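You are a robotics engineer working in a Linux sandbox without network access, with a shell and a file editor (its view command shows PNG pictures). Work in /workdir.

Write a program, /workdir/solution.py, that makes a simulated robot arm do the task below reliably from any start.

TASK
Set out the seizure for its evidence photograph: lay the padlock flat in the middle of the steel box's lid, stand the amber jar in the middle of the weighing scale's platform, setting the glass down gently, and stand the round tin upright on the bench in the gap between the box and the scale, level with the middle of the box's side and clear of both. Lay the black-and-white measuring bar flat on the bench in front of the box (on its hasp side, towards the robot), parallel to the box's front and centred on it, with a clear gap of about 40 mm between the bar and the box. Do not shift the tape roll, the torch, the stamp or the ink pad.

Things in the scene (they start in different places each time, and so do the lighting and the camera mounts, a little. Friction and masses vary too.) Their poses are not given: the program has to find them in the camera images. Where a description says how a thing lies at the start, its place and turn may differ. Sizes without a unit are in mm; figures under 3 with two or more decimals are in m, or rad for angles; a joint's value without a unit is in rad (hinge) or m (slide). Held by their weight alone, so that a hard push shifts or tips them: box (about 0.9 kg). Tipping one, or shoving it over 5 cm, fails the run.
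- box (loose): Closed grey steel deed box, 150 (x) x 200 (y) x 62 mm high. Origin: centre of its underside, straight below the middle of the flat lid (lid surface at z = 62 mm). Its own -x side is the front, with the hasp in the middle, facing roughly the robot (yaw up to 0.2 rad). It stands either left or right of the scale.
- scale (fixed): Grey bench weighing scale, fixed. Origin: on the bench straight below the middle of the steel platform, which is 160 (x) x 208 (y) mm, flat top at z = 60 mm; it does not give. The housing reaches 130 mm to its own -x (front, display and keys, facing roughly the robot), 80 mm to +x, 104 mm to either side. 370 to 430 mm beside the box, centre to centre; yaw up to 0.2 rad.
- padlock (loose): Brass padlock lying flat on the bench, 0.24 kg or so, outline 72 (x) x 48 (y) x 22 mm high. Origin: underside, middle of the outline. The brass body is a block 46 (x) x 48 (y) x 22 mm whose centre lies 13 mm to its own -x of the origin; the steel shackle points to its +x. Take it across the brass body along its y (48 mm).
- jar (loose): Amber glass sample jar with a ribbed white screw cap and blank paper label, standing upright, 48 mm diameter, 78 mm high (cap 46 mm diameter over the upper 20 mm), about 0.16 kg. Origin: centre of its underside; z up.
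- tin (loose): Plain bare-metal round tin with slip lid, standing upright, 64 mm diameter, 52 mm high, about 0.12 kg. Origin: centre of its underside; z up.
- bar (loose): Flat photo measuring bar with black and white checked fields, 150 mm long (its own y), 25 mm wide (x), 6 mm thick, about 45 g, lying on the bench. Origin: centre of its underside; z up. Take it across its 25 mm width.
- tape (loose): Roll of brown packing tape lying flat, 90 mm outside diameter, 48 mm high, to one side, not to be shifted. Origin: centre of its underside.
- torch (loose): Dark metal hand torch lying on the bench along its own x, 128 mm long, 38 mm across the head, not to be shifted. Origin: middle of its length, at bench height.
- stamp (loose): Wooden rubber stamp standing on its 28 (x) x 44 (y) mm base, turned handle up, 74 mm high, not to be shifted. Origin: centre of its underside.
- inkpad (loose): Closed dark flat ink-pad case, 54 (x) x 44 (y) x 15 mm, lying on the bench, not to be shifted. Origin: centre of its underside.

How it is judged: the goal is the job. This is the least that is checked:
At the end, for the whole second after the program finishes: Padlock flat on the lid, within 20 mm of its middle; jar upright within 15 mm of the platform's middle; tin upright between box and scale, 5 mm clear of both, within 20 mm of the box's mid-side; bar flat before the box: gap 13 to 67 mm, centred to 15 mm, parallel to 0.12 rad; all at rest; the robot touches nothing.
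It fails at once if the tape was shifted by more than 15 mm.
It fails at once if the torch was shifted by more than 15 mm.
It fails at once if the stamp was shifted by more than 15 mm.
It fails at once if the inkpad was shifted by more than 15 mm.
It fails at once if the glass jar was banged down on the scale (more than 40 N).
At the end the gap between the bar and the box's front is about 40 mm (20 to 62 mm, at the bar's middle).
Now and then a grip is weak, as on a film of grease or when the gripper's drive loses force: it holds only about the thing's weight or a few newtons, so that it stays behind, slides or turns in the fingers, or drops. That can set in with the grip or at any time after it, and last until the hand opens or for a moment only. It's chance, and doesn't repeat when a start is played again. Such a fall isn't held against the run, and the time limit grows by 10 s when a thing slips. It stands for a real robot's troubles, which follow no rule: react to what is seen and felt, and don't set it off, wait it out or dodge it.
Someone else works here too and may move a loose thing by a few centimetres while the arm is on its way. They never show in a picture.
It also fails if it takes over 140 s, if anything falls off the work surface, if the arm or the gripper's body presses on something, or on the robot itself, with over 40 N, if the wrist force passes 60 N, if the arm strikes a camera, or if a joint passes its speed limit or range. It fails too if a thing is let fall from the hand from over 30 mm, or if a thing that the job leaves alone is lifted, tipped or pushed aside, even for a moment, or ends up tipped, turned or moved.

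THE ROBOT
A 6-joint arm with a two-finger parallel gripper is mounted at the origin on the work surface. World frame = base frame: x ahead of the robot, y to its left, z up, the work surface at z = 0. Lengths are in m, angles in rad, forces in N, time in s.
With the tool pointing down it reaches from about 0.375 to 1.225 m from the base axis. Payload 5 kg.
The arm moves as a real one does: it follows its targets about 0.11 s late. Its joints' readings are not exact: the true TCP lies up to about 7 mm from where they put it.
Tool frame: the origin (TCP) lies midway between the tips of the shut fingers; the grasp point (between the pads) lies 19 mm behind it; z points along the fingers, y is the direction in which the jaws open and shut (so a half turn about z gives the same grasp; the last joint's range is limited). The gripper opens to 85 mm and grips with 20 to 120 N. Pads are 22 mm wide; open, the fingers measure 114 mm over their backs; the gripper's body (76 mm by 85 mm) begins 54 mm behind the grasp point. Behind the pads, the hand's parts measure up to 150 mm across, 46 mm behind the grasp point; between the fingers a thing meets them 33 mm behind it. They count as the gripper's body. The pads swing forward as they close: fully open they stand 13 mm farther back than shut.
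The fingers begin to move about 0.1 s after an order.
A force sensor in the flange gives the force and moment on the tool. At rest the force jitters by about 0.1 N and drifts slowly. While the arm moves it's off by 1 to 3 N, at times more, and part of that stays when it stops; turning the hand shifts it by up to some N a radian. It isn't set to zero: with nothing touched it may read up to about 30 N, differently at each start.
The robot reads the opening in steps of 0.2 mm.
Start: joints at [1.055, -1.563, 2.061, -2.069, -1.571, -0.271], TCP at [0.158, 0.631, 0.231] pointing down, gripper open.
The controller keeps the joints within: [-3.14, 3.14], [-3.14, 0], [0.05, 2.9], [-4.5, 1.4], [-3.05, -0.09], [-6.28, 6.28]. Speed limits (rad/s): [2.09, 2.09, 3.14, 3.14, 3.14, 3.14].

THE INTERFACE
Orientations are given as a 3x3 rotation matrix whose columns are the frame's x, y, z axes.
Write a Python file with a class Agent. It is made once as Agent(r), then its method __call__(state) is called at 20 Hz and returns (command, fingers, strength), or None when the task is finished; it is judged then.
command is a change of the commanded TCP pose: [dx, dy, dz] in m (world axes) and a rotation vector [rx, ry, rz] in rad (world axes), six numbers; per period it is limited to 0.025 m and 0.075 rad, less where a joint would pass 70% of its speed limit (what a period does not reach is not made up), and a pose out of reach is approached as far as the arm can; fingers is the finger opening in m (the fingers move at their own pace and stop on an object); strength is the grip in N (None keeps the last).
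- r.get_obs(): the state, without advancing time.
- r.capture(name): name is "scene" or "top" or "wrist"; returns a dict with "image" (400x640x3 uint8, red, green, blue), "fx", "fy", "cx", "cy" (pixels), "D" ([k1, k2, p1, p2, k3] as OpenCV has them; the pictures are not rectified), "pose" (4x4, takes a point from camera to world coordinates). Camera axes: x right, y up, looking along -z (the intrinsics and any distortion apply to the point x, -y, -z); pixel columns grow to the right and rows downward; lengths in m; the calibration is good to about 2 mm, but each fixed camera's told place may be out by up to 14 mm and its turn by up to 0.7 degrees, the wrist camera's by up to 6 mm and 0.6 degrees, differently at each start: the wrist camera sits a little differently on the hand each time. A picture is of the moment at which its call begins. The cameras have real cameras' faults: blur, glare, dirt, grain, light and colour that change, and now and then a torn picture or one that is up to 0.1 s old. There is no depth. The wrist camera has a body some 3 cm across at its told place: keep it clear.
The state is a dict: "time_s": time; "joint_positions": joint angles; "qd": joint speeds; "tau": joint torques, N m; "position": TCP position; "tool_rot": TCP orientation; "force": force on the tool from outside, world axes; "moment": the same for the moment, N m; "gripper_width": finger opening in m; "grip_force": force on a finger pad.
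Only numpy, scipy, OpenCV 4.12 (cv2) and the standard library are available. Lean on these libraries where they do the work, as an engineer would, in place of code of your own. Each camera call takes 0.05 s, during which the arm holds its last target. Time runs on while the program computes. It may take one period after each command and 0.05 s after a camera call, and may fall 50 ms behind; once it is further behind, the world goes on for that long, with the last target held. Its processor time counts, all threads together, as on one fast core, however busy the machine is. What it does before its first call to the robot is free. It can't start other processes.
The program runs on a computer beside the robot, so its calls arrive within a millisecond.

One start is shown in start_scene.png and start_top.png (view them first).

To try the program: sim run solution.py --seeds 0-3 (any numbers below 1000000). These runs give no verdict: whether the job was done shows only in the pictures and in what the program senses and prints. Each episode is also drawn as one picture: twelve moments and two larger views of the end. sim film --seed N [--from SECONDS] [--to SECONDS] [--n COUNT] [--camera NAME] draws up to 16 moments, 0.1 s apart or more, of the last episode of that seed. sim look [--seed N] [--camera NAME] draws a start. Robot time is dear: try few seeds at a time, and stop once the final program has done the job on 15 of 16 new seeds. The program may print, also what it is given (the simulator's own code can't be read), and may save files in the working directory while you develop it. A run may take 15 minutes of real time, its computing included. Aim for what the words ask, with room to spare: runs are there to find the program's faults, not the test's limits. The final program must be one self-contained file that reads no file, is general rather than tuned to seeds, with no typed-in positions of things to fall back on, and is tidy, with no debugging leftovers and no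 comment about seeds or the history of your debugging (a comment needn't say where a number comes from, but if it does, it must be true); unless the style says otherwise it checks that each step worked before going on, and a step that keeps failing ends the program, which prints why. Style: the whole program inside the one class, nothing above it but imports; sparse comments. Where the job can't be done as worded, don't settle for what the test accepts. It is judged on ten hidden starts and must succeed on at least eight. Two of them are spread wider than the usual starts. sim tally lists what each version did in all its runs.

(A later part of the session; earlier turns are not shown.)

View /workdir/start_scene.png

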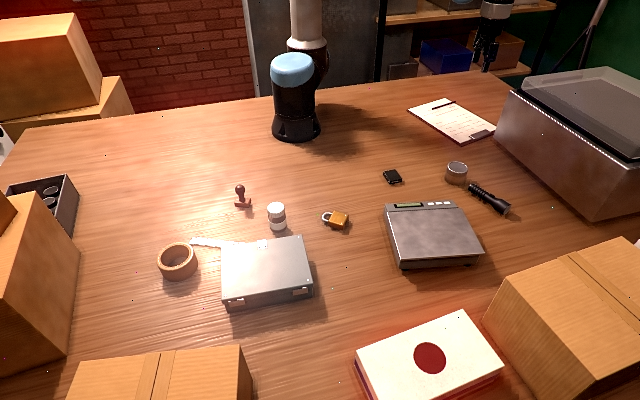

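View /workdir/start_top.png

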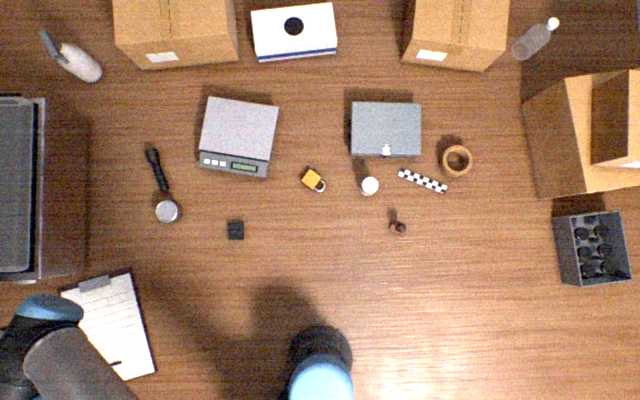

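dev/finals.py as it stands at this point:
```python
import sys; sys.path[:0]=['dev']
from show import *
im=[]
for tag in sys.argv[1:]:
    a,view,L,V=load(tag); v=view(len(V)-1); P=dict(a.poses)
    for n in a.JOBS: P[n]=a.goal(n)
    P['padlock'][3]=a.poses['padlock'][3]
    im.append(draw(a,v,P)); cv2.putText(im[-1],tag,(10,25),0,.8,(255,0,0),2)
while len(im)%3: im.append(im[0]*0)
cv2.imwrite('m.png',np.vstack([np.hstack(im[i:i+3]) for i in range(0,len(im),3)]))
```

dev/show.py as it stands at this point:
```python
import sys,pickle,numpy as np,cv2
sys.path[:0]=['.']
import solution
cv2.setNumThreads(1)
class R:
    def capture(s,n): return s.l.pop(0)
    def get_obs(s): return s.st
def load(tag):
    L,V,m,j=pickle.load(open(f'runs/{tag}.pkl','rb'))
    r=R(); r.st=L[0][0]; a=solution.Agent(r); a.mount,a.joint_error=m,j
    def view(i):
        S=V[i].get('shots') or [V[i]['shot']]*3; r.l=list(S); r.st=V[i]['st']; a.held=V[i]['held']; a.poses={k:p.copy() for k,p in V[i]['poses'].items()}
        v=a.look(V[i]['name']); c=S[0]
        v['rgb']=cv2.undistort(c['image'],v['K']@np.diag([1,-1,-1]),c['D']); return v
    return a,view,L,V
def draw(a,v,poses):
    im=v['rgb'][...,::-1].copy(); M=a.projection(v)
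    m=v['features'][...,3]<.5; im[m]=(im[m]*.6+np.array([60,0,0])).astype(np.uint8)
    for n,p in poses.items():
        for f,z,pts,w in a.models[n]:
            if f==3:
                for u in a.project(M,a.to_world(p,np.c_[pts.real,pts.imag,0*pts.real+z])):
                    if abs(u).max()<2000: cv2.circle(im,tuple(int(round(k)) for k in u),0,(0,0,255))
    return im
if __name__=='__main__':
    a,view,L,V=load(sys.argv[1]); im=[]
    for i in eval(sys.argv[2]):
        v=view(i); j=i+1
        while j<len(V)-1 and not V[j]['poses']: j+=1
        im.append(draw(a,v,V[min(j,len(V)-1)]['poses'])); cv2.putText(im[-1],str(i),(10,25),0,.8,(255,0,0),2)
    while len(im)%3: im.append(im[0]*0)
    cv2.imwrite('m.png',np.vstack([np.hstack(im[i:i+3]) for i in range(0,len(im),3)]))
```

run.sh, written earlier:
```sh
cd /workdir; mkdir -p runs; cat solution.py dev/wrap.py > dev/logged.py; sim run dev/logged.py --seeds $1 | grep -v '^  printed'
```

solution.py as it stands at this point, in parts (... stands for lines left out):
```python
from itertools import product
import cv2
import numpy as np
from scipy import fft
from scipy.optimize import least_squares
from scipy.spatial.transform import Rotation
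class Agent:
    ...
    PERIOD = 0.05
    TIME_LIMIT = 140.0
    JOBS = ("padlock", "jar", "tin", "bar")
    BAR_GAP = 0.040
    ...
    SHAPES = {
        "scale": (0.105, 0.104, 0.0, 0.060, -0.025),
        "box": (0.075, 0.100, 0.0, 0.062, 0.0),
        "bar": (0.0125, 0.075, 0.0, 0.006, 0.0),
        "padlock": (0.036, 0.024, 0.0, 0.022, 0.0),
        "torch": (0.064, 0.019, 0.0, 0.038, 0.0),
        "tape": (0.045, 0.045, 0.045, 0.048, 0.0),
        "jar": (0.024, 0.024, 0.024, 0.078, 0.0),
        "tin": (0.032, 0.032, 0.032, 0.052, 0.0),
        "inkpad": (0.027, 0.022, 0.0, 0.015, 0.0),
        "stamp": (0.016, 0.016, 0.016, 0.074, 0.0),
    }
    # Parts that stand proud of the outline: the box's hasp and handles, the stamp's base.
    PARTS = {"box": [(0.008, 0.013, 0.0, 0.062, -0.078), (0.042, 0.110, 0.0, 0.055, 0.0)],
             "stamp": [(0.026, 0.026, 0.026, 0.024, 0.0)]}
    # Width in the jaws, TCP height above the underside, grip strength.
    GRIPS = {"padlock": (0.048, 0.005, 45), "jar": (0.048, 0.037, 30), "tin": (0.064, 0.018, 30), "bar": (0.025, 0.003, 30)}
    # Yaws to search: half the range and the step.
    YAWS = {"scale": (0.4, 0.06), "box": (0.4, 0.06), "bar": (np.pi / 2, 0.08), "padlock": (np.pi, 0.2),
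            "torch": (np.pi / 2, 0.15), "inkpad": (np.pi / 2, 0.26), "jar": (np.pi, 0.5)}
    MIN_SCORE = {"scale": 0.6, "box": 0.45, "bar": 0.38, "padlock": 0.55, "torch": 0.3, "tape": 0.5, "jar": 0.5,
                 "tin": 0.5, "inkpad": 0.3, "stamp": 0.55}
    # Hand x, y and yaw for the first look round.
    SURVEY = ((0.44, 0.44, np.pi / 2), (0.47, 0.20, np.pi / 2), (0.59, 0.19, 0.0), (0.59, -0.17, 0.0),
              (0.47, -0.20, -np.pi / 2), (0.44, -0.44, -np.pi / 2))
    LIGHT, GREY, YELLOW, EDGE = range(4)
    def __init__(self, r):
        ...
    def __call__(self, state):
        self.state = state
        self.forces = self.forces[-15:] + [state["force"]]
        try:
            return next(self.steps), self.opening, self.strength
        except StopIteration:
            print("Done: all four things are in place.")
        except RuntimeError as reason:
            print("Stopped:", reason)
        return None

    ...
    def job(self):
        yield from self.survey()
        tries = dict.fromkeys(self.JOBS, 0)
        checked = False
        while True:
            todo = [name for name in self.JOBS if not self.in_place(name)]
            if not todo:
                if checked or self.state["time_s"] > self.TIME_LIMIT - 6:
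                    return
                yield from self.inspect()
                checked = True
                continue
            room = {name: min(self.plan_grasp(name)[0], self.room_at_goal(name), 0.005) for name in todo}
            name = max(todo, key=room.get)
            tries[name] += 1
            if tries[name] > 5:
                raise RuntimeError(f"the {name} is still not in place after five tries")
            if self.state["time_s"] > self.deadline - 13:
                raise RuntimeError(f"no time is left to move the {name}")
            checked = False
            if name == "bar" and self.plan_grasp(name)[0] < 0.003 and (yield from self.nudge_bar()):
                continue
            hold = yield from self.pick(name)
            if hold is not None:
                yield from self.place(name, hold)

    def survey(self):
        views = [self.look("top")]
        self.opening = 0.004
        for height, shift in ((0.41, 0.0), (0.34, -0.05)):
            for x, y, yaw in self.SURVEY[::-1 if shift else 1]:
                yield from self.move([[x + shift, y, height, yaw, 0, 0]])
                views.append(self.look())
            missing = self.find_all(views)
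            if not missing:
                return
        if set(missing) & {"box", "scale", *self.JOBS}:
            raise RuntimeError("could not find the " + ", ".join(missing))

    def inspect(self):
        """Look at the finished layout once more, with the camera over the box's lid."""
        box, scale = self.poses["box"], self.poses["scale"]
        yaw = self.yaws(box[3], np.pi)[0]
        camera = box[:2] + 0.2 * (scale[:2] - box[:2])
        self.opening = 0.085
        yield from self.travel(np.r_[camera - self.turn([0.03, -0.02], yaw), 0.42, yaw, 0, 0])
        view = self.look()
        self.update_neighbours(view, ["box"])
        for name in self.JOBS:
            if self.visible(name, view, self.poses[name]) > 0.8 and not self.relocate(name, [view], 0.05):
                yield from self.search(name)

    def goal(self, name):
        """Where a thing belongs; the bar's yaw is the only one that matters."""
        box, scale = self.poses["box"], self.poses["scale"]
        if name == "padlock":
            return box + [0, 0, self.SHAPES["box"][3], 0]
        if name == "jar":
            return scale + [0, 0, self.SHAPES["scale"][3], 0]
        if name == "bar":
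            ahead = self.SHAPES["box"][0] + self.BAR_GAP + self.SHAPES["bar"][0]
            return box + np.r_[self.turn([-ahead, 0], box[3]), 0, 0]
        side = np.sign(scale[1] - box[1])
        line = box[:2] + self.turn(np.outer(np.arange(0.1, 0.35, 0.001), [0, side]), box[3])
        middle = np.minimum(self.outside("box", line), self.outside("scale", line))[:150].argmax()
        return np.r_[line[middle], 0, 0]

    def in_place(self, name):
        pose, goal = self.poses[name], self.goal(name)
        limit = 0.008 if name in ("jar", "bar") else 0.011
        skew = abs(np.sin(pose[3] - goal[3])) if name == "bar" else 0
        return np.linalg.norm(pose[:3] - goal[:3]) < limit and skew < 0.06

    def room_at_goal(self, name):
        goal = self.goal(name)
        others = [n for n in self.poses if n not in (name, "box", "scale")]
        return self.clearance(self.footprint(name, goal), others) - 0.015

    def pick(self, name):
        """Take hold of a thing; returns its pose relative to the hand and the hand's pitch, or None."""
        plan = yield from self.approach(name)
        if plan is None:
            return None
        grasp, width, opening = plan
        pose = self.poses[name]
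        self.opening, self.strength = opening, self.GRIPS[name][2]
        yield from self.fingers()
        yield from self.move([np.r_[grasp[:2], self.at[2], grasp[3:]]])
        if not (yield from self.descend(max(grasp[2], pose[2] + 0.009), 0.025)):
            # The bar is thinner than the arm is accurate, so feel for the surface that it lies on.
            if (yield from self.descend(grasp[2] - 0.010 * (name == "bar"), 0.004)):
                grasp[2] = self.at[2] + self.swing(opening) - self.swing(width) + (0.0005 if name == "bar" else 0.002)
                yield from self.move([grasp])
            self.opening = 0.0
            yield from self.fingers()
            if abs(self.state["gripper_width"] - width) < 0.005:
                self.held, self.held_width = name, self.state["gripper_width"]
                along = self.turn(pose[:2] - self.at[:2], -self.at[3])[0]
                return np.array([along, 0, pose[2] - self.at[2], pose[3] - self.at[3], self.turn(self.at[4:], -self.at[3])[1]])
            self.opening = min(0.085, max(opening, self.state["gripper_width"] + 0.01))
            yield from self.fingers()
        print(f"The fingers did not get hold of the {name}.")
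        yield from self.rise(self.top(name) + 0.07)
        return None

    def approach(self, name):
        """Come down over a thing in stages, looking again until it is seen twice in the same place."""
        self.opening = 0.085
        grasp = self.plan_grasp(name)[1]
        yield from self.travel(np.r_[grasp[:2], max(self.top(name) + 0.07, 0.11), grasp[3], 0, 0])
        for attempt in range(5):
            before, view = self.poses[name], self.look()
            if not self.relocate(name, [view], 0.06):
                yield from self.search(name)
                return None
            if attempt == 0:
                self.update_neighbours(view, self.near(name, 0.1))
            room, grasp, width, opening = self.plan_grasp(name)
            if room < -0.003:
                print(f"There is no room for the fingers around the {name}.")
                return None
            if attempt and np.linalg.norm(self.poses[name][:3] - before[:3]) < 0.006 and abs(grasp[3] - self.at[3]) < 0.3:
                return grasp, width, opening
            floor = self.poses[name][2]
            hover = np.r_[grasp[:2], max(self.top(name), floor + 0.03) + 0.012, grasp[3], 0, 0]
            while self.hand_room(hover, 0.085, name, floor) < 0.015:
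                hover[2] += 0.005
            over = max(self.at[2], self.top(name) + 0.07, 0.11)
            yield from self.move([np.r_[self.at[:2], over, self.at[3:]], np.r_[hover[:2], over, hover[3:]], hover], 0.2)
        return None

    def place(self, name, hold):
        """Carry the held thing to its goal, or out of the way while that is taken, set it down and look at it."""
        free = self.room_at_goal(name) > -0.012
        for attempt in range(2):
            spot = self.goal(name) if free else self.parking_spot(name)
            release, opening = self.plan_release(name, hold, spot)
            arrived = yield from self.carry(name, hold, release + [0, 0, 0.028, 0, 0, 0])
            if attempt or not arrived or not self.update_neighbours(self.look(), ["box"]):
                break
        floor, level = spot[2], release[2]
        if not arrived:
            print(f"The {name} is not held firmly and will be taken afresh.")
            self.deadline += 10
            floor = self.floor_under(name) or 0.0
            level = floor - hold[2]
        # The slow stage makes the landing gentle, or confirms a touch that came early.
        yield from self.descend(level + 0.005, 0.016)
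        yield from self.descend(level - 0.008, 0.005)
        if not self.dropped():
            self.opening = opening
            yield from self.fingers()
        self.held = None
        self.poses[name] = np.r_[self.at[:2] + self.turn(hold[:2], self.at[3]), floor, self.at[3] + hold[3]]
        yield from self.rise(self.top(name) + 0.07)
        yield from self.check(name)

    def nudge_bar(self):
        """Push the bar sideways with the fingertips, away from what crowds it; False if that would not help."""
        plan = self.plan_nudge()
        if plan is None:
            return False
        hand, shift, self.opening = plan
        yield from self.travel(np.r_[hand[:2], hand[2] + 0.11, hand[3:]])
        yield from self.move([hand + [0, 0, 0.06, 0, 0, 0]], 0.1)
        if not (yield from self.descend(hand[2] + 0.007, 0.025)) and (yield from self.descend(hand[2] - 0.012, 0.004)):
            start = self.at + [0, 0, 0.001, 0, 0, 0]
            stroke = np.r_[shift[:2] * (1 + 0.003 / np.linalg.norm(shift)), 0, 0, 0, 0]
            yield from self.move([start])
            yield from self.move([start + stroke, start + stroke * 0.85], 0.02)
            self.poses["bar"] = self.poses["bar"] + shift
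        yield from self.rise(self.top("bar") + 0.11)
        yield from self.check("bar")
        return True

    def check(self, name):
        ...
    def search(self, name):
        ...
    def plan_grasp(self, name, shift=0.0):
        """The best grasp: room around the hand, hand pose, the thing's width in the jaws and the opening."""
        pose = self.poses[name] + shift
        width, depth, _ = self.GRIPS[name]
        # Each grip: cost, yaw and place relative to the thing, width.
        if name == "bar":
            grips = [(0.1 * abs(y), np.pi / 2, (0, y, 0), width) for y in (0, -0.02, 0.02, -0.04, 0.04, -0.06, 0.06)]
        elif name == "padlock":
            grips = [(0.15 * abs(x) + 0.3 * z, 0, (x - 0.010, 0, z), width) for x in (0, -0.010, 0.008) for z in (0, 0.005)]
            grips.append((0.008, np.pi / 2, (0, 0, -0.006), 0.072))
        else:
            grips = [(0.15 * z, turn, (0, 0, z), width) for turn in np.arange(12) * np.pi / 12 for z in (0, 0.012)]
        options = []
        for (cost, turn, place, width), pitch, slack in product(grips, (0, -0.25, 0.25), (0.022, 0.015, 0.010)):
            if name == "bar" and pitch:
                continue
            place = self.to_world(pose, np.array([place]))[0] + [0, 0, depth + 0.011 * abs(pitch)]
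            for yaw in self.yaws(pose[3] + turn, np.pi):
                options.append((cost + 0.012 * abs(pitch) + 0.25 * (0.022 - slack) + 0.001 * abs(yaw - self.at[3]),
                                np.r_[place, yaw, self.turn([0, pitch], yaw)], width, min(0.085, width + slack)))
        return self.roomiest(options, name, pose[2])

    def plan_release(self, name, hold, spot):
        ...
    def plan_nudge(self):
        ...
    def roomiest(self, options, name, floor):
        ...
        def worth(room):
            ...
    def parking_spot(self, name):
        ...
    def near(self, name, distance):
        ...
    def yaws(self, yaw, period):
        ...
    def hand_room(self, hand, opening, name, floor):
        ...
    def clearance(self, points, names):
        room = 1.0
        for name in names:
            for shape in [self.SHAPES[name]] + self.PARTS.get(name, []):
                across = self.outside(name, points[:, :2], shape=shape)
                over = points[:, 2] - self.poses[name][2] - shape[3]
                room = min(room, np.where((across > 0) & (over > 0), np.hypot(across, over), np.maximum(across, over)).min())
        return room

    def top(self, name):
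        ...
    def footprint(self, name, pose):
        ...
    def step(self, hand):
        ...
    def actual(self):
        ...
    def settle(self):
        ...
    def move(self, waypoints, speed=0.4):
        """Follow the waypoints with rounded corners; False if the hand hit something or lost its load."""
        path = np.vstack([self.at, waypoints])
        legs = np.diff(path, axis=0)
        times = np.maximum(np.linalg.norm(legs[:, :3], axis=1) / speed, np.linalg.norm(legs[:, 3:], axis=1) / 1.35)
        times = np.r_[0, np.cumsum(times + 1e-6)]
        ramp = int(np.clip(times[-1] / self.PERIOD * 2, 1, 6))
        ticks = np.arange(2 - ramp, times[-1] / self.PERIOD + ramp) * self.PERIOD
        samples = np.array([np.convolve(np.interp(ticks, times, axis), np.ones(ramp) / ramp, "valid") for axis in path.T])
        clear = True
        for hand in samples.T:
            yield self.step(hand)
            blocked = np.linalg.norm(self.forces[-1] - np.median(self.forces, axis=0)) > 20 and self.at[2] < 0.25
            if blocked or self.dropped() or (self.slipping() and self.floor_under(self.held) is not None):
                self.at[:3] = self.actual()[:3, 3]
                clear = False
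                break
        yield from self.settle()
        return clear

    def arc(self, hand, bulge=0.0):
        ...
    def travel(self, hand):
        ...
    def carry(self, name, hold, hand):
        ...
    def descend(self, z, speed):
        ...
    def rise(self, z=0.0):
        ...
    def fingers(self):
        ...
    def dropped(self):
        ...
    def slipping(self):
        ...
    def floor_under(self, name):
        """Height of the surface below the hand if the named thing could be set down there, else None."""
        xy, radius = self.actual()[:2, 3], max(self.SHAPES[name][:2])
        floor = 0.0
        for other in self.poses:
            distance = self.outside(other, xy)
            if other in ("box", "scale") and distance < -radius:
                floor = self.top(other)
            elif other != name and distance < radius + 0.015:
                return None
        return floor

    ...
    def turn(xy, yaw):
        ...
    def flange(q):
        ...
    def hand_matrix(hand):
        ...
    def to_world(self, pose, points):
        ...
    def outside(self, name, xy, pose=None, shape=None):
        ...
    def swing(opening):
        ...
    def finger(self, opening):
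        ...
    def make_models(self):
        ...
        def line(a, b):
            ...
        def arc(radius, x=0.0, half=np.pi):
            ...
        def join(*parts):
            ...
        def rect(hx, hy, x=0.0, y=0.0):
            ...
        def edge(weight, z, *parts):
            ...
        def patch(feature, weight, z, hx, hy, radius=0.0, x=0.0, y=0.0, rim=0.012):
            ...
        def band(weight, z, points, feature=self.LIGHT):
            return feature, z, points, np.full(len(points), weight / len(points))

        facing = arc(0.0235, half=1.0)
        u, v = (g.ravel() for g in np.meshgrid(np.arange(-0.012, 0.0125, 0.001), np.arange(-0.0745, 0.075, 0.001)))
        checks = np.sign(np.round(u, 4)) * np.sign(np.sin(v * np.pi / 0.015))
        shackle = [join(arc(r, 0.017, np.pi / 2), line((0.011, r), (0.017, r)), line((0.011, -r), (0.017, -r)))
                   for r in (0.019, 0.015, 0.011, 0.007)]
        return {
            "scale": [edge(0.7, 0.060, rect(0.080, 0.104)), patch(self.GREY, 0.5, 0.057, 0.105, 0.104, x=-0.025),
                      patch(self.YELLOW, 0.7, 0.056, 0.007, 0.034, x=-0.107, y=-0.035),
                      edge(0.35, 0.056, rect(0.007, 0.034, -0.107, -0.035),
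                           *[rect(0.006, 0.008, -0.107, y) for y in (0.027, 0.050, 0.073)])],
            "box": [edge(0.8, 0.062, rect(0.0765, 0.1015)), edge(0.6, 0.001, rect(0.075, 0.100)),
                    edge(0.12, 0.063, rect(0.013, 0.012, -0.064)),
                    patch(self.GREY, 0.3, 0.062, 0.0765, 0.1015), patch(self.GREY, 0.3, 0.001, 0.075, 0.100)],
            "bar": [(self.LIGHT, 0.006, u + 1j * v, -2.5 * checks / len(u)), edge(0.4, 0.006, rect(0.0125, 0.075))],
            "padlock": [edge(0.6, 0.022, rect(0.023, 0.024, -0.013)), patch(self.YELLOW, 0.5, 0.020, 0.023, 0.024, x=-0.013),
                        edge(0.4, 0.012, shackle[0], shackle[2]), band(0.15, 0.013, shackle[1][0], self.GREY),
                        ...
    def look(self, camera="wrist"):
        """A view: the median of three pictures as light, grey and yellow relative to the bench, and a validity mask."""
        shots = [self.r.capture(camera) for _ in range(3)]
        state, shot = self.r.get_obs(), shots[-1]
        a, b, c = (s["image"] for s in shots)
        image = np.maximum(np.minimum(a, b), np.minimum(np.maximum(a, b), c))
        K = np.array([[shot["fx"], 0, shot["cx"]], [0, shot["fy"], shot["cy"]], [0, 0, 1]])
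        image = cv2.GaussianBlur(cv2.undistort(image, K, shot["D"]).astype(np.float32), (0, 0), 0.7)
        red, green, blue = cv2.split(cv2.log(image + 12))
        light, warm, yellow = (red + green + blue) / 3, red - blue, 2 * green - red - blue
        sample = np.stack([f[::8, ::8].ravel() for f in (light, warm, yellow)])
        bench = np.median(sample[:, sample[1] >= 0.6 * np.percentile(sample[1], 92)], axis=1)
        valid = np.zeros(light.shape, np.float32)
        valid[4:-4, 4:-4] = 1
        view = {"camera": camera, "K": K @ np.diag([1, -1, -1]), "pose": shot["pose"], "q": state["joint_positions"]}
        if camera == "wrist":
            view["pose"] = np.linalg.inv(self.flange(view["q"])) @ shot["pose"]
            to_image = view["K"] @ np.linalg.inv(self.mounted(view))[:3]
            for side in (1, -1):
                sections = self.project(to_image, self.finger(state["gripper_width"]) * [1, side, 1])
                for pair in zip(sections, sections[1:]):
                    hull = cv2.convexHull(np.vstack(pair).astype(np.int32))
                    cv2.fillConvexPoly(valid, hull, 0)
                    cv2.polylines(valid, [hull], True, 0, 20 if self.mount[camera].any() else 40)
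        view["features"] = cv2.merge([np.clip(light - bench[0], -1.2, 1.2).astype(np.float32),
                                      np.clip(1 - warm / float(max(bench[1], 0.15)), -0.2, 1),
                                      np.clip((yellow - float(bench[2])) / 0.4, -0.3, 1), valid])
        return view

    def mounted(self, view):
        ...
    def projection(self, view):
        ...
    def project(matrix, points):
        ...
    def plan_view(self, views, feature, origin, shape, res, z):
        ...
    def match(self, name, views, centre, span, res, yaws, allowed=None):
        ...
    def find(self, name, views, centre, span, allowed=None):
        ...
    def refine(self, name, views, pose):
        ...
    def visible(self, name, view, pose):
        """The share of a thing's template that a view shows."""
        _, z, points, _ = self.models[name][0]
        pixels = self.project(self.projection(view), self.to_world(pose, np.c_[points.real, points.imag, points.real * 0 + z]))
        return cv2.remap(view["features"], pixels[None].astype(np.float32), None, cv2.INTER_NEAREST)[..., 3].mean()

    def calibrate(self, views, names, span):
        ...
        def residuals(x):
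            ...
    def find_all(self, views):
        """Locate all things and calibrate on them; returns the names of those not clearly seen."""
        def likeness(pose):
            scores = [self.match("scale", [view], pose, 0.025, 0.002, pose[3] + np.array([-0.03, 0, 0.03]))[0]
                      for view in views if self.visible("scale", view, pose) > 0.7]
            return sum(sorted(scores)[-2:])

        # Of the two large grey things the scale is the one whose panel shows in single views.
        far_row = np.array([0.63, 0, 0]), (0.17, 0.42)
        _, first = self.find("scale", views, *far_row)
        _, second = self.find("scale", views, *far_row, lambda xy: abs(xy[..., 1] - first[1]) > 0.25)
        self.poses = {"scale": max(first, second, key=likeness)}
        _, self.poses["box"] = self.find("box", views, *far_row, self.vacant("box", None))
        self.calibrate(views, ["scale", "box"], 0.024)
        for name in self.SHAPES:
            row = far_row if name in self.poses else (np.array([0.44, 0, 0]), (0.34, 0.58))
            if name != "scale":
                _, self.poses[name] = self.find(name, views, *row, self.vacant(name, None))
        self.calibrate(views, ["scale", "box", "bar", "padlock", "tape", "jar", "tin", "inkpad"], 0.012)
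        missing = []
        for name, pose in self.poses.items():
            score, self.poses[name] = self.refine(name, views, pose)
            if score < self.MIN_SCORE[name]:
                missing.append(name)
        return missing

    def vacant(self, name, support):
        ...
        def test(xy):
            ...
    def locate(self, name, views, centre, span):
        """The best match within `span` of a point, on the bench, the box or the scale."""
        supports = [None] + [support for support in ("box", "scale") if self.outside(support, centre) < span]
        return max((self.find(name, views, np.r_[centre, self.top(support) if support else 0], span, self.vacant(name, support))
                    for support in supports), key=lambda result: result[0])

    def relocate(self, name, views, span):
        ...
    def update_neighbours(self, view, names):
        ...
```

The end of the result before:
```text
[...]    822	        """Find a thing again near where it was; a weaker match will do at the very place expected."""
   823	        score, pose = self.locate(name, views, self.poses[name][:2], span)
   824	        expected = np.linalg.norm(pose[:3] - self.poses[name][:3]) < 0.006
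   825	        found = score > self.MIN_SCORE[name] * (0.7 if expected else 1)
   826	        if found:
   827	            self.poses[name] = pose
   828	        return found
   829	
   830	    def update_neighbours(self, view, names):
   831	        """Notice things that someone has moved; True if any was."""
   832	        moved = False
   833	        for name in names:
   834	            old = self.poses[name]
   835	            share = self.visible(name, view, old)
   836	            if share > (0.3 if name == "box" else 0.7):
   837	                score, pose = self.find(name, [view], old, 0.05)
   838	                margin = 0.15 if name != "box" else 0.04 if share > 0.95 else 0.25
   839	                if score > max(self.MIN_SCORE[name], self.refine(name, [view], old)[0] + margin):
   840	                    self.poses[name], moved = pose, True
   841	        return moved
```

```bash
cd /workdir; cat > dev/holds.py <<'E'
import pickle,glob,numpy as np,itertools,sys
for f in (['runs/%s.pkl'%t for t in sys.argv[1:]] or sorted(glob.glob('runs/*.pkl'))):
    L=pickle.load(open(f,'rb'))[0]; o=[]
    for h,g in itertools.groupby(L,key=lambda l:l[3]):
        g=[l for l in g if l[2]==0]
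        if h and g:
            w=np.array([l[0]['gripper_width'] for l in g])*1000; G=np.array([l[0]['grip_force'] for l in g])
            if np.ptp(w)>.3 or G.min()<25: 
                k=np.argmax((abs(w-w[0])>.3)|(G<25)); o.append(f"{h} t{g[k][0]['time_s']:.1f}(+{k*.05:.1f}) z{g[k][4][2]*1000:.0f} w{w[0]:.1f} {w.min():.1f}..{w.max():.1f} F{G.min():.0f}..{G.max():.0f}")
    if o: print(f,o)
E
python3 dev/holds.py
```

```text
runs/21480.pkl ['padlock t23.5(+2.9) z97 w47.0 47.0..47.3 F34..49', 'tin t47.0(+0.1) z19 w63.3 63.3..63.7 F11..32']
runs/2278.pkl ['padlock t17.3(+0.8) z59 w47.1 46.8..47.7 F18..57', 'tin t43.5(+0.1) z19 w63.3 49.1..63.9 F2..33']
runs/8948.pkl ['tin t47.3(+0.1) z18 w63.3 63.3..63.9 F5..33', 'bar t73.1(+1.8) z33 w23.8 23.8..24.8 F7..29']
```

```bash
cd /workdir; python3 - <<'E'
s=open('solution.py').read()
def cut(a,b,new):
    global s
    i=s.index(a); j=s.index(b,i); s=s[:i]+new+s[j:]
def rep(a,b):
    global s
    assert a in s,a
    s=s.replace(a,b)
rep('''                self.at[:3] = self.actual()[:3, 3]
                clear = False
''','''                here = self.actual()[:3, 3]
                self.at[:3] = here if blocked else [*self.at[:2], here[2]]
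                clear = False
''')
rep("xy, radius = self.actual()[:2, 3], max","xy, radius = self.at[:2], max")
rep("np.arange(0.1, 0.35, 0.001)","np.arange(0.1, 0.25, 0.001)"); rep("line))[:150].argmax()","line)).argmax()")
rep('''    GRIPS = {"padlock": (0.048, 0.005, 45), "jar": (0.048, 0.037, 30), "tin": (0.064, 0.018, 30), "bar": (0.025, 0.003, 30)}''',
'''    GRIPS = {"padlock": (0.048, 0.005, 45), "jar": (0.048, 0.037, 30), "tin": (0.064, 0.018, 30),
             "bar": (0.025, 0.003, 30)}''')
rep('''                return np.array([along, 0, pose[2] - self.at[2], pose[3] - self.at[3], self.turn(self.at[4:], -self.at[3])[1]])
''','''                pitch = self.turn(self.at[4:], -self.at[3])[1]
                return np.array([along, 0, pose[2] - self.at[2], pose[3] - self.at[3], pitch])
''')
rep('''                grasp[2] = self.at[2] + self.swing(opening) - self.swing(width) + (0.0005 if name == "bar" else 0.002)
''','''                clear = 0.0005 if name == "bar" else 0.002
                grasp[2] = self.at[2] + self.swing(opening) - self.swing(width) + clear
''')
rep('''            if attempt and np.linalg.norm(self.poses[name][:3] - before[:3]) < 0.006 and abs(grasp[3] - self.at[3]) < 0.3:
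''','''            still = attempt and np.linalg.norm(self.poses[name][:3] - before[:3]) < 0.006
            if still and abs(grasp[3] - self.at[3]) < 0.3:
''')
rep('''            over = max(self.at[2], self.top(name) + 0.07, 0.11)
            yield from self.move([np.r_[self.at[:2], over, self.at[3:]], np.r_[hover[:2], over, hover[3:]], hover], 0.2)
''','''            over = np.array([self.at, hover])
            over[:, 2] = max(self.at[2], self.top(name) + 0.07, 0.11)
            yield from self.move([*over, hover], 0.2)
''')
rep('''        if not (yield from self.descend(hand[2] + 0.007, 0.025)) and (yield from self.descend(hand[2] - 0.012, 0.004)):
''','''        blocked = yield from self.descend(hand[2] + 0.007, 0.025)
        if not blocked and (yield from self.descend(hand[2] - 0.012, 0.004)):
''')
rep('''            grips = [(0.15 * abs(x) + 0.3 * z, 0, (x - 0.010, 0, z), width) for x in (0, -0.010, 0.008) for z in (0, 0.005)]
''','''            grips = [(0.15 * abs(x) + 0.3 * z, 0, (x - 0.010, 0, z), width)
                     for x in (0, -0.010, 0.008) for z in (0, 0.005)]
''')
rep('''                options.append((cost + 0.012 * abs(pitch) + 0.25 * (0.022 - slack) + 0.001 * abs(yaw - self.at[3]),
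                                np.r_[place, yaw, self.turn([0, pitch], yaw)], width, min(0.085, width + slack)))
''','''                # The bench is cluttered at its ends, so the wrist camera should not stick out there.
                outward = max(0.0, abs(place[1] + self.turn([0.082, -0.022], yaw)[1]) - 0.52)
                extra = 0.012 * abs(pitch) + 0.25 * (0.022 - slack) + 0.001 * abs(yaw - self.at[3]) + 0.15 * outward
                hand = np.r_[place, yaw, self.turn([0, pitch], yaw)]
                options.append((cost + extra, hand, width, min(0.085, width + slack)))
''')
rep('''                room = min(room, np.where((across > 0) & (over > 0), np.hypot(across, over), np.maximum(across, over)).min())
''','''                distance = np.where((across > 0) & (over > 0), np.hypot(across, over), np.maximum(across, over))
                room = min(room, distance.min())
''')
rep('''        samples = np.array([np.convolve(np.interp(ticks, times, axis), np.ones(ramp) / ramp, "valid") for axis in path.T])
''','''        samples = [np.convolve(np.interp(ticks, times, axis), np.ones(ramp) / ramp, "valid") for axis in path.T]
''');rep("for hand in samples.T:","for hand in zip(*samples):")
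rep('''            "padlock": [edge(0.6, 0.022, rect(0.023, 0.024, -0.013)), patch(self.YELLOW''','''            "padlock": [edge(0.6, 0.022, rect(0.023, 0.024, -0.013)),
                        patch(self.YELLOW''')
rep('''        view = {"camera": camera, "K": K @ np.diag([1, -1, -1]), "pose": shot["pose"], "q": state["joint_positions"]}
''','''        view = {"camera": camera, "K": K * [1, -1, -1], "pose": shot["pose"], "q": state["joint_positions"]}
''')
rep('''"""A view: the median of three pictures as light, grey and yellow relative to the bench, and a validity mask."""''','''"""A view: the median of three pictures as light, grey and yellow against the bench, fingers masked."""''')
rep('''        pixels = self.project(self.projection(view), self.to_world(pose, np.c_[points.real, points.imag, points.real * 0 + z]))
''','''        points = self.to_world(pose, np.c_[points.real, points.imag, np.full(len(points), z)])
        pixels = self.project(self.projection(view), points)
''')
rep('''        return max((self.find(name, views, np.r_[centre, self.top(support) if support else 0], span, self.vacant(name, support))
                    for support in supports), key=lambda result: result[0])
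''','''        found = [self.find(name, views, np.r_[centre, self.top(on) if on else 0], span, self.vacant(name, on))
                 for on in supports]
        return max(found, key=lambda result: result[0])
''')
rep("(0.34, 0.58))","(0.34, 0.61))")
open('solution.py','w').write(s)
E
awk 'length>120{print FILENAME": "FNR": "length}' solution.py; sh dev/run.sh 100-107 2>&1 | tee /tmp/out.txt | grep -v drawn; T=$(grep -o 'tag [0-9]*' /tmp/out.txt | cut -c5-); python3 dev/finals.py $T;  python3 dev/holds.py $T
```

View /workdir/m.png

```text
seed 100: ran (78.58 s, 6.58 s of it while the program computed)
  peaks (forces smoothed over 0.04 s; joint_speed as a share of its limit): {'wrist_N': 19.44, 'joint_speed': 0.47}
    tag 19204
    Done: all four things are in place.
seed 101: ran (73.81 s, 6.01 s of it while the program computed)
  peaks (forces smoothed over 0.04 s; joint_speed as a share of its limit): {'wrist_N': 16.13, 'joint_speed': 0.49}
    tag 17116
    Done: all four things are in place.
seed 102: ran (75.0 s, 6.2 s of it while the program computed)
  peaks (forces smoothed over 0.04 s; joint_speed as a share of its limit): {'wrist_N': 14.5, 'joint_speed': 0.46}; upsets: ['padlock was moved 26 mm at 15.6 s']
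    tag 16450
    Done: all four things are in place.
seed 103: ran (86.57 s, 7.02 s of it while the program computed)
  peaks (forces smoothed over 0.04 s; joint_speed as a share of its limit): {'wrist_N': 13.97, 'joint_speed': 0.59}; upsets: ['padlock was moved 18 mm at 16.6 s']
    tag 3887
    The padlock is not held firmly and will be taken afresh.
    The tin is not held firmly and will be taken afresh.
    Done: all four things are in place.
seed 104: ran (79.23 s, 6.83 s of it while the program computed)
  peaks (forces smoothed over 0.04 s; joint_speed as a share of its limit): {'wrist_N': 12.17, 'joint_speed': 0.43}
    tag 3168
    Done: all four things are in place.
seed 105: ran (76.75 s, 6.25 s of it while the program computed)
  peaks (forces smoothed over 0.04 s; joint_speed as a share of its limit): {'wrist_N': 14.8, 'joint_speed': 0.54}; upsets: ['padlock was moved 29 mm at 15.4 s']
    tag 6809
    Done: all four things are in place.
seed 106: ran (93.96 s, 5.91 s of it while the program computed)
  peaks (forces smoothed over 0.04 s; joint_speed as a share of its limit): {'wrist_N': 16.29, 'joint_speed': 0.42}
    tag 1594
    The bar is not held firmly and will be taken afresh.
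    Done: all four things are in place.
seed 107: ran (78.31 s, 6.86 s of it while the program computed)
  peaks (forces smoothed over 0.04 s; joint_speed as a share of its limit): {'wrist_N': 12.73, 'joint_speed': 0.49}
    tag 1589
    Done: all four things are in place.
8 run
runs/16450.pkl ['tin t50.9(+2.8) z39 w63.3 63.2..63.5 F17..34']
runs/3887.pkl ['padlock t27.4(+3.7) z90 w70.4 69.2..71.2 F17..57', 'tin t51.4(+0.1) z18 w63.3 63.3..63.9 F3..33']
runs/1594.pkl ['bar t64.8(+2.5) z94 w23.8 23.5..24.9 F3..34']
```

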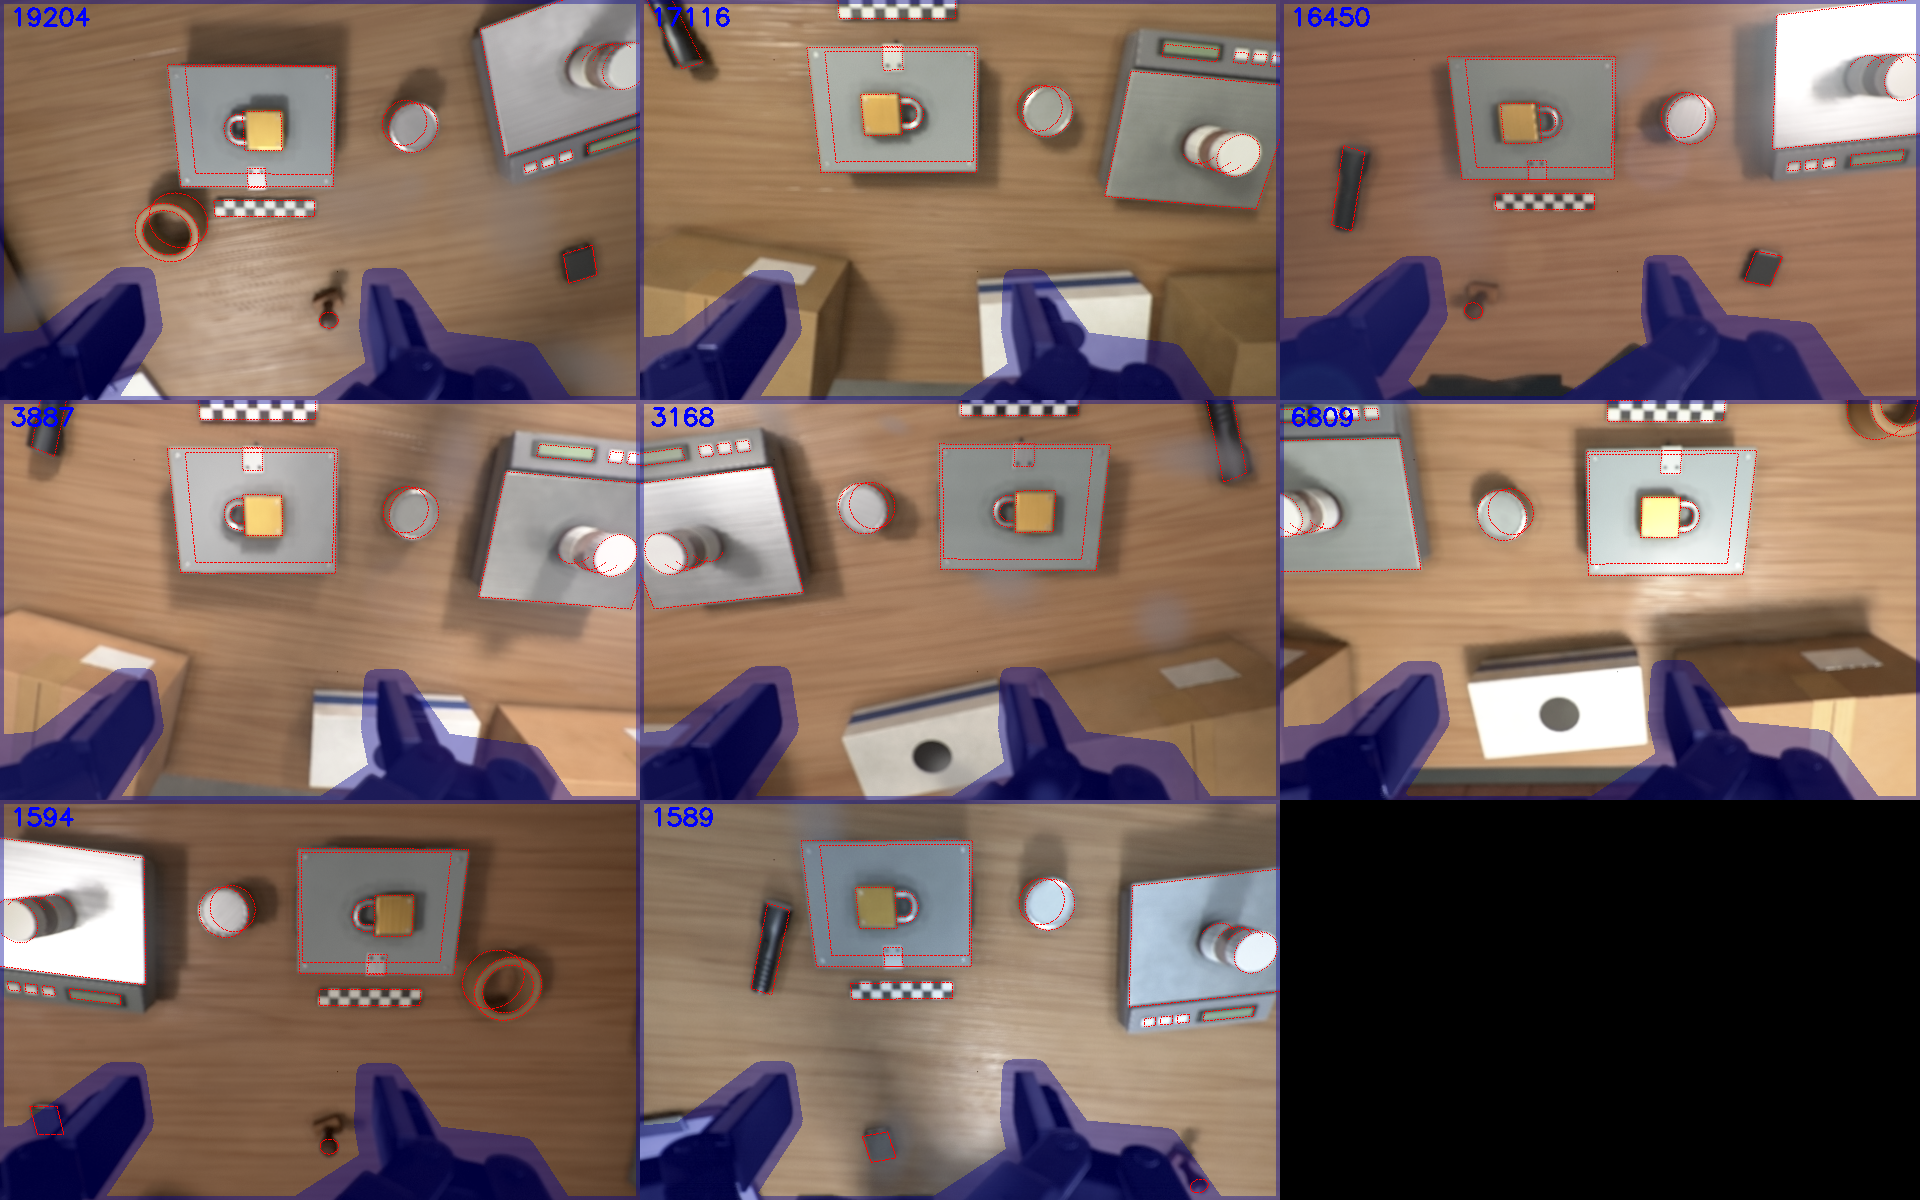

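```bash
cd /workdir; sed -n '19,50p' runs/3887.txt | cut -c1-150; grep -n "bar" runs/1594.txt | tail -22 | cut -c1-150; python3 - <<'E'
import sys,glob; sys.path[:0]=['dev']
from show import *
o=[]
for f in glob.glob('runs/*.pkl'):
    a,view,L,V=load(f[5:-4]); a.poses=V[-1]['poses']
    if a.poses: o.append([a.clearance(a.footprint(n,a.goal(n)),['tape','torch','stamp','inkpad'])*1000 for n in ('bar','tin')])
print(np.sort(o,axis=0).round(0).T)
E
```

```text
9.35    find stamp 1.0154 [ 0.356 -0.184  0.     0.   ] d [ -84. -184.]
9.35 missing [] [-0.4854  2.1639  0.4281  0.7345  2.8786  3.2747] [ 0.      0.7672  1.849   1.7858 -0.2654  0.    ]
9.35    grasp padlock 0.0128 [ 0.4518  0.1869 -0.001  -2.8348  0.      0.    ] 0.072 0.085
9.35    grasp jar 0.0562 [ 0.3276 -0.2849  0.037  -1.469   0.      0.    ] 0.048 0.07
9.35    grasp tin 0.1297 [ 0.3434  0.3475  0.018  -1.5708  0.      0.    ] 0.064 0.085
9.35    grasp bar 0.0123 [ 0.4997 -0.1465  0.003  -1.9196  0.      0.    ] 0.025 0.047
9.35 PICK padlock
9.35    grasp padlock 0.0128 [ 0.4518  0.1869 -0.001  -2.8348  0.      0.    ] 0.072 0.085
17.32 look 7 [ 0.4518  0.1869  0.11   -2.8348  0.      0.    ]
17.32    find padlock 1.3182 [ 0.4508  0.1699  0.     -1.232 ] d [ -1. -17.]
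17.32    find padlock 0.4069 [ 0.5068  0.1799  0.06   -1.368 ] d [55. -7.]
17.32    find inkpad 0.6319 [ 0.3636  0.1783  0.     -0.1664] d [5. 0.]
17.32    grasp padlock 0.0133 [ 0.4508  0.1699 -0.001  -2.8028  0.      0.    ] 0.072 0.085
18.59 look 8 [ 0.4508  0.1699  0.042  -2.8028  0.      0.    ]
18.59    find padlock 1.1132 [ 0.4498  0.1699  0.     -1.232 ] d [-1.  0.]
18.59    find padlock 0.021 [ 0.5048  0.1349  0.06   -1.096 ] d [ 54. -35.]
18.59    grasp padlock 0.0137 [ 0.4498  0.1699 -0.001  -2.8028  0.      0.    ] 0.072 0.085
20.62 descend 0.009 0.025 touch False 0.009
23.32 descend -0.001 0.004 touch False -0.001
23.72 picked padlock [0.     0.     0.001  1.5708 0.    ] 0.0704 47.8539
23.72    release padlock [ 0.6552 -0.1877  0.061  -2.9928  0.      0.    ] 0.085
27.67 MOVE STOPPED [ 0.6552 -0.1877  0.0894 -2.9928  0.      0.    ] 0.0692
29.22 descend 0.066 0.016 touch True 0.0697
29.62 descend 0.053 0.005 touch True 0.0697
30.72 look 9 [ 0.6552 -0.1877  0.154  -2.9928  0.      0.    ]
30.72    find box 0.8671 [ 0.6522 -0.1862  0.      0.1488] d [-3.   1.5]
30.72    find padlock -9.0 [ 0.5292 -0.3137  0.     -3.2   ] d [-126. -126.]
30.72    find padlock 1.1595 [ 0.6552 -0.1867  0.062  -1.432 ] d [0. 1.]
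30.72    grasp jar 0.0355 [ 0.3276 -0.2849  0.037  -2.778   0.      0.    ] 0.048 0.07
30.72    grasp tin 0.0922 [ 0.3434  0.3475  0.018  -2.8798  0.      0.    ] 0.064 0.085
30.72    grasp bar 0.0123 [ 0.4997 -0.1465  0.003  -1.9196  0.      0.    ] 0.025 0.047
30.72 PICK jar
88:53.66    grasp bar 0.0134 [ 0.506   0.4113  0.003  -0.4636  0.      0.    ] 0.025 0.047
90:55.86    find bar 0.8168 [0.5229 0.4004 0.     1.1072] d [-1. -2.]
92:55.86    grasp bar 0.0138 [ 0.505   0.4093  0.003  -0.4636  0.      0.    ] 0.025 0.047
94:56.98    find bar 0.6938 [0.5219 0.4004 0.     1.1072] d [-1.  0.]
95:56.98    grasp bar 0.0145 [ 0.504   0.4093  0.003  -0.4636  0.      0.    ] 0.025 0.047
98:62.27 picked bar [ 0.02    0.     -0.0042  1.5708  0.    ] 0.0238 29.5246
99:62.27    release bar [ 0.5368 -0.2457  0.0098 -1.5708  0.     -0.28  ] 0.0348
104:73.47    find bar 0.8733 [0.4525 0.13   0.     0.7456] d [ 0. -1.]
105:73.47    grasp bar 0.027 [ 0.4525  0.13    0.003  -0.8252  0.      0.    ] 0.025 0.047
106:73.47    grasp bar 0.027 [ 0.4525  0.13    0.003  -0.8252  0.      0.    ] 0.025 0.047
107:73.47 PICK bar
108:73.47    grasp bar 0.027 [ 0.4525  0.13    0.003  -0.8252  0.      0.    ] 0.025 0.047
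110:74.53    find bar 0.819 [0.4515 0.13   0.     0.7456] d [-1.  0.]
111:74.53    grasp bar 0.0278 [ 0.4515  0.13    0.003  -0.8252  0.      0.    ] 0.025 0.047
113:75.58    find bar 0.7014 [0.4515 0.13   0.     0.7584] d [0. 0.]
114:75.58    grasp bar 0.0279 [ 0.4515  0.13    0.003  -0.8124  0.      0.    ] 0.025 0.047
117:81.22 picked bar [ 0.      0.     -0.0032  1.5708  0.    ] 0.0238 29.1062
118:81.22    release bar [ 0.5368 -0.2657  0.0088 -1.5708  0.     -0.28  ] 0.0348
124:90.08    find bar 0.9137 [ 0.5358 -0.2657  0.     -0.0128] d [-1.  0.]
125:90.08    find bar 0.1411 [ 0.5958 -0.2907  0.062  -0.0128] d [ 59. -25.]
131:92.18    find bar 0.8356 [ 0.5368 -0.2657  0.     -0.0128] d [1. 0.]
135:92.18 END bar [-0.      0.      0.     -0.0128]
[[ 14.  46.  52.  63.  66.  74.  93.  97.  98. 106. 108. 121. 124. 126.
  132. 139. 140. 141. 143. 144. 145. 149. 160. 224.]
 [209. 215. 222. 240. 244. 249. 252. 258. 261. 280. 284. 285. 294. 301.
  305. 308. 309. 314. 318. 321. 322. 326. 330. 349.]]
```

```bash
cd /workdir; python3 - <<'E'
s=open('solution.py').read()
def cut(a,b,new):
    global s
    i=s.index(a); j=s.index(b,i); s=s[:i]+new+s[j:]
def rep(a,b):
    global s
    assert a in s,a
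    s=s.replace(a,b)
rep('''    BAR_GAP =''','''    LEAVE = ("tape", "torch", "stamp", "inkpad")
    BAR_GAP =''')
rep('''            return box + np.r_[self.turn([-ahead, 0], box[3]), 0, 0]
''','''            # It gives way by a few millimetres to anything that must be left alone.
            spots = [box + np.r_[self.turn([x - ahead, y], box[3]), 0, 0]
                     for x, y in product((0, -0.008, 0.006), (0, -0.006, 0.006))]
            return max(spots, key=lambda spot: min(self.clearance(self.footprint(name, spot), self.LEAVE), 0.008))
''')
cut("    def room_at_goal(","    def pick(",'''    def room_at_goal(self, name, others):
        return self.clearance(self.footprint(name, self.goal(name)), [n for n in others if n != name])

''')
cut("            room = {name: min(","            tries[name] += 1",'''            room = {name: min(self.plan_grasp(name)[0], self.room_at_goal(name, self.JOBS + self.LEAVE) - 0.015, 0.005)
                    for name in todo}
            name = max(todo, key=room.get)
            if self.room_at_goal(name, self.LEAVE) < 0.002:
                raise RuntimeError(f"the place for the {name} is taken by something that must not be shifted")
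''')
rep("free = self.room_at_goal(name) > -0.012","free = self.room_at_goal(name, self.JOBS) > 0.004")
rep('''        camera = box[:2] + 0.2 * (scale[:2] - box[:2])
        self.opening = 0.085
        yield from self.travel(np.r_[camera - self.turn([0.03, -0.02], yaw), 0.42, yaw, 0, 0])
''','''        over = box[:2] + 0.24 * (scale[:2] - box[:2]) + self.turn([-0.018, 0], box[3])
        self.opening = 0.085
        yield from self.travel(np.r_[over - self.turn([0.022, -0.022], yaw), 0.45, yaw, 0, 0])
''')
rep('''            print("Done: all four things are in place.")
''','''            misses = (f"{n} {1000 * np.linalg.norm((self.poses[n] - self.goal(n))[:2]):.0f} mm" for n in self.JOBS)
            print("Done. Seen off their marks by:", ", ".join(misses))
''')
rep('''        if set(missing) & {"box", "scale", *self.JOBS}:
            raise RuntimeError("could not find the " + ", ".join(missing))
''','''        if not set(missing) <= set(self.LEAVE):
            raise RuntimeError("could not find the " + ", ".join(missing))
        print("Going by an uncertain sighting of the " + ", ".join(missing))
''')
open('solution.py','w').write(s)
E
awk 'length>120{print FILENAME": "FNR": "length}' solution.py; python3 -m pyflakes solution.py 2>/dev/null; sim run solution.py --seeds 200-207 | tee /tmp/f1.txt | grep -v "printed:"
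```

```text
seed 200: ran (77.02 s, 5.67 s of it while the program computed)
  peaks (forces smoothed over 0.04 s; joint_speed as a share of its limit): {'wrist_N': 12.64, 'joint_speed': 0.43}
    Done. Seen off their marks by: padlock 0 mm, jar 2 mm, tin 0 mm, bar 0 mm
seed 201: ran (78.11 s, 6.16 s of it while the program computed)
  peaks (forces smoothed over 0.04 s; joint_speed as a share of its limit): {'wrist_N': 16.55, 'joint_speed': 0.52}
    Done. Seen off their marks by: padlock 1 mm, jar 3 mm, tin 2 mm, bar 1 mm
seed 202: ran (85.64 s, 6.44 s of it while the program computed)
  peaks (forces smoothed over 0.04 s; joint_speed as a share of its limit): {'wrist_N': 13.07, 'joint_speed': 0.48}
    The bar is not held firmly and will be taken afresh.
    Done. Seen off their marks by: padlock 1 mm, jar 2 mm, tin 0 mm, bar 1 mm
seed 203: ran (32.92 s, 13.42 s of it while the program computed)
  peaks (forces smoothed over 0.04 s; joint_speed as a share of its limit): {'wrist_N': 2.11, 'joint_speed': 0.42}
    Stopped: could not find the bar
seed 204: ran (74.5 s, 6.35 s of it while the program computed)
  peaks (forces smoothed over 0.04 s; joint_speed as a share of its limit): {'wrist_N': 13.38, 'joint_speed': 0.47}
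    Done. Seen off their marks by: padlock 2 mm, jar 4 mm, tin 3 mm, bar 2 mm
seed 205: ran (77.28 s, 5.92 s of it while the program computed)
  peaks (forces smoothed over 0.04 s; joint_speed as a share of its limit): {'wrist_N': 12.62, 'joint_speed': 0.43}; upsets: ['padlock was moved 21 mm at 16.7 s']
    Done. Seen off their marks by: padlock 1 mm, jar 2 mm, tin 1 mm, bar 0 mm
seed 206: ran (62.77 s, 6.77 s of it while the program computed)
  peaks (forces smoothed over 0.04 s; joint_speed as a share of its limit): {'wrist_N': 10.18, 'joint_speed': 0.42}; upsets: ['padlock was moved 22 mm at 16.5 s']
    There is no room for the fingers around the bar.
    There is no room for the fingers around the bar.
    There is no room for the fingers around the bar.
    There is no room for the fingers around the bar.
    There is no room for the fingers around the bar.
    Stopped: the bar is still not in place after five tries
seed 207: ran (74.82 s, 6.07 s of it while the program computed)
  peaks (forces smoothed over 0.04 s; joint_speed as a share of its limit): {'wrist_N': 11.16, 'joint_speed': 0.44}; upsets: ['padlock was moved 16 mm at 15.1 s']
    Done. Seen off their marks by: padlock 0 mm, jar 0 mm, tin 1 mm, bar 2 mm
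seed 200 drawn, picture: /workdir/pics/film_62_200.png
seed 201 drawn, picture: /workdir/pics/film_62_201.png
seed 202 drawn, picture: /workdir/pics/film_62_202.png
seed 203 drawn, picture: /workdir/pics/film_62_203.png
seed 204 drawn, picture: /workdir/pics/film_62_204.png
seed 205 drawn, picture: /workdir/pics/film_62_205.png
seed 206 drawn, picture: /workdir/pics/film_62_206.png
seed 207 drawn, picture: /workdir/pics/film_62_207.png
8 run
```

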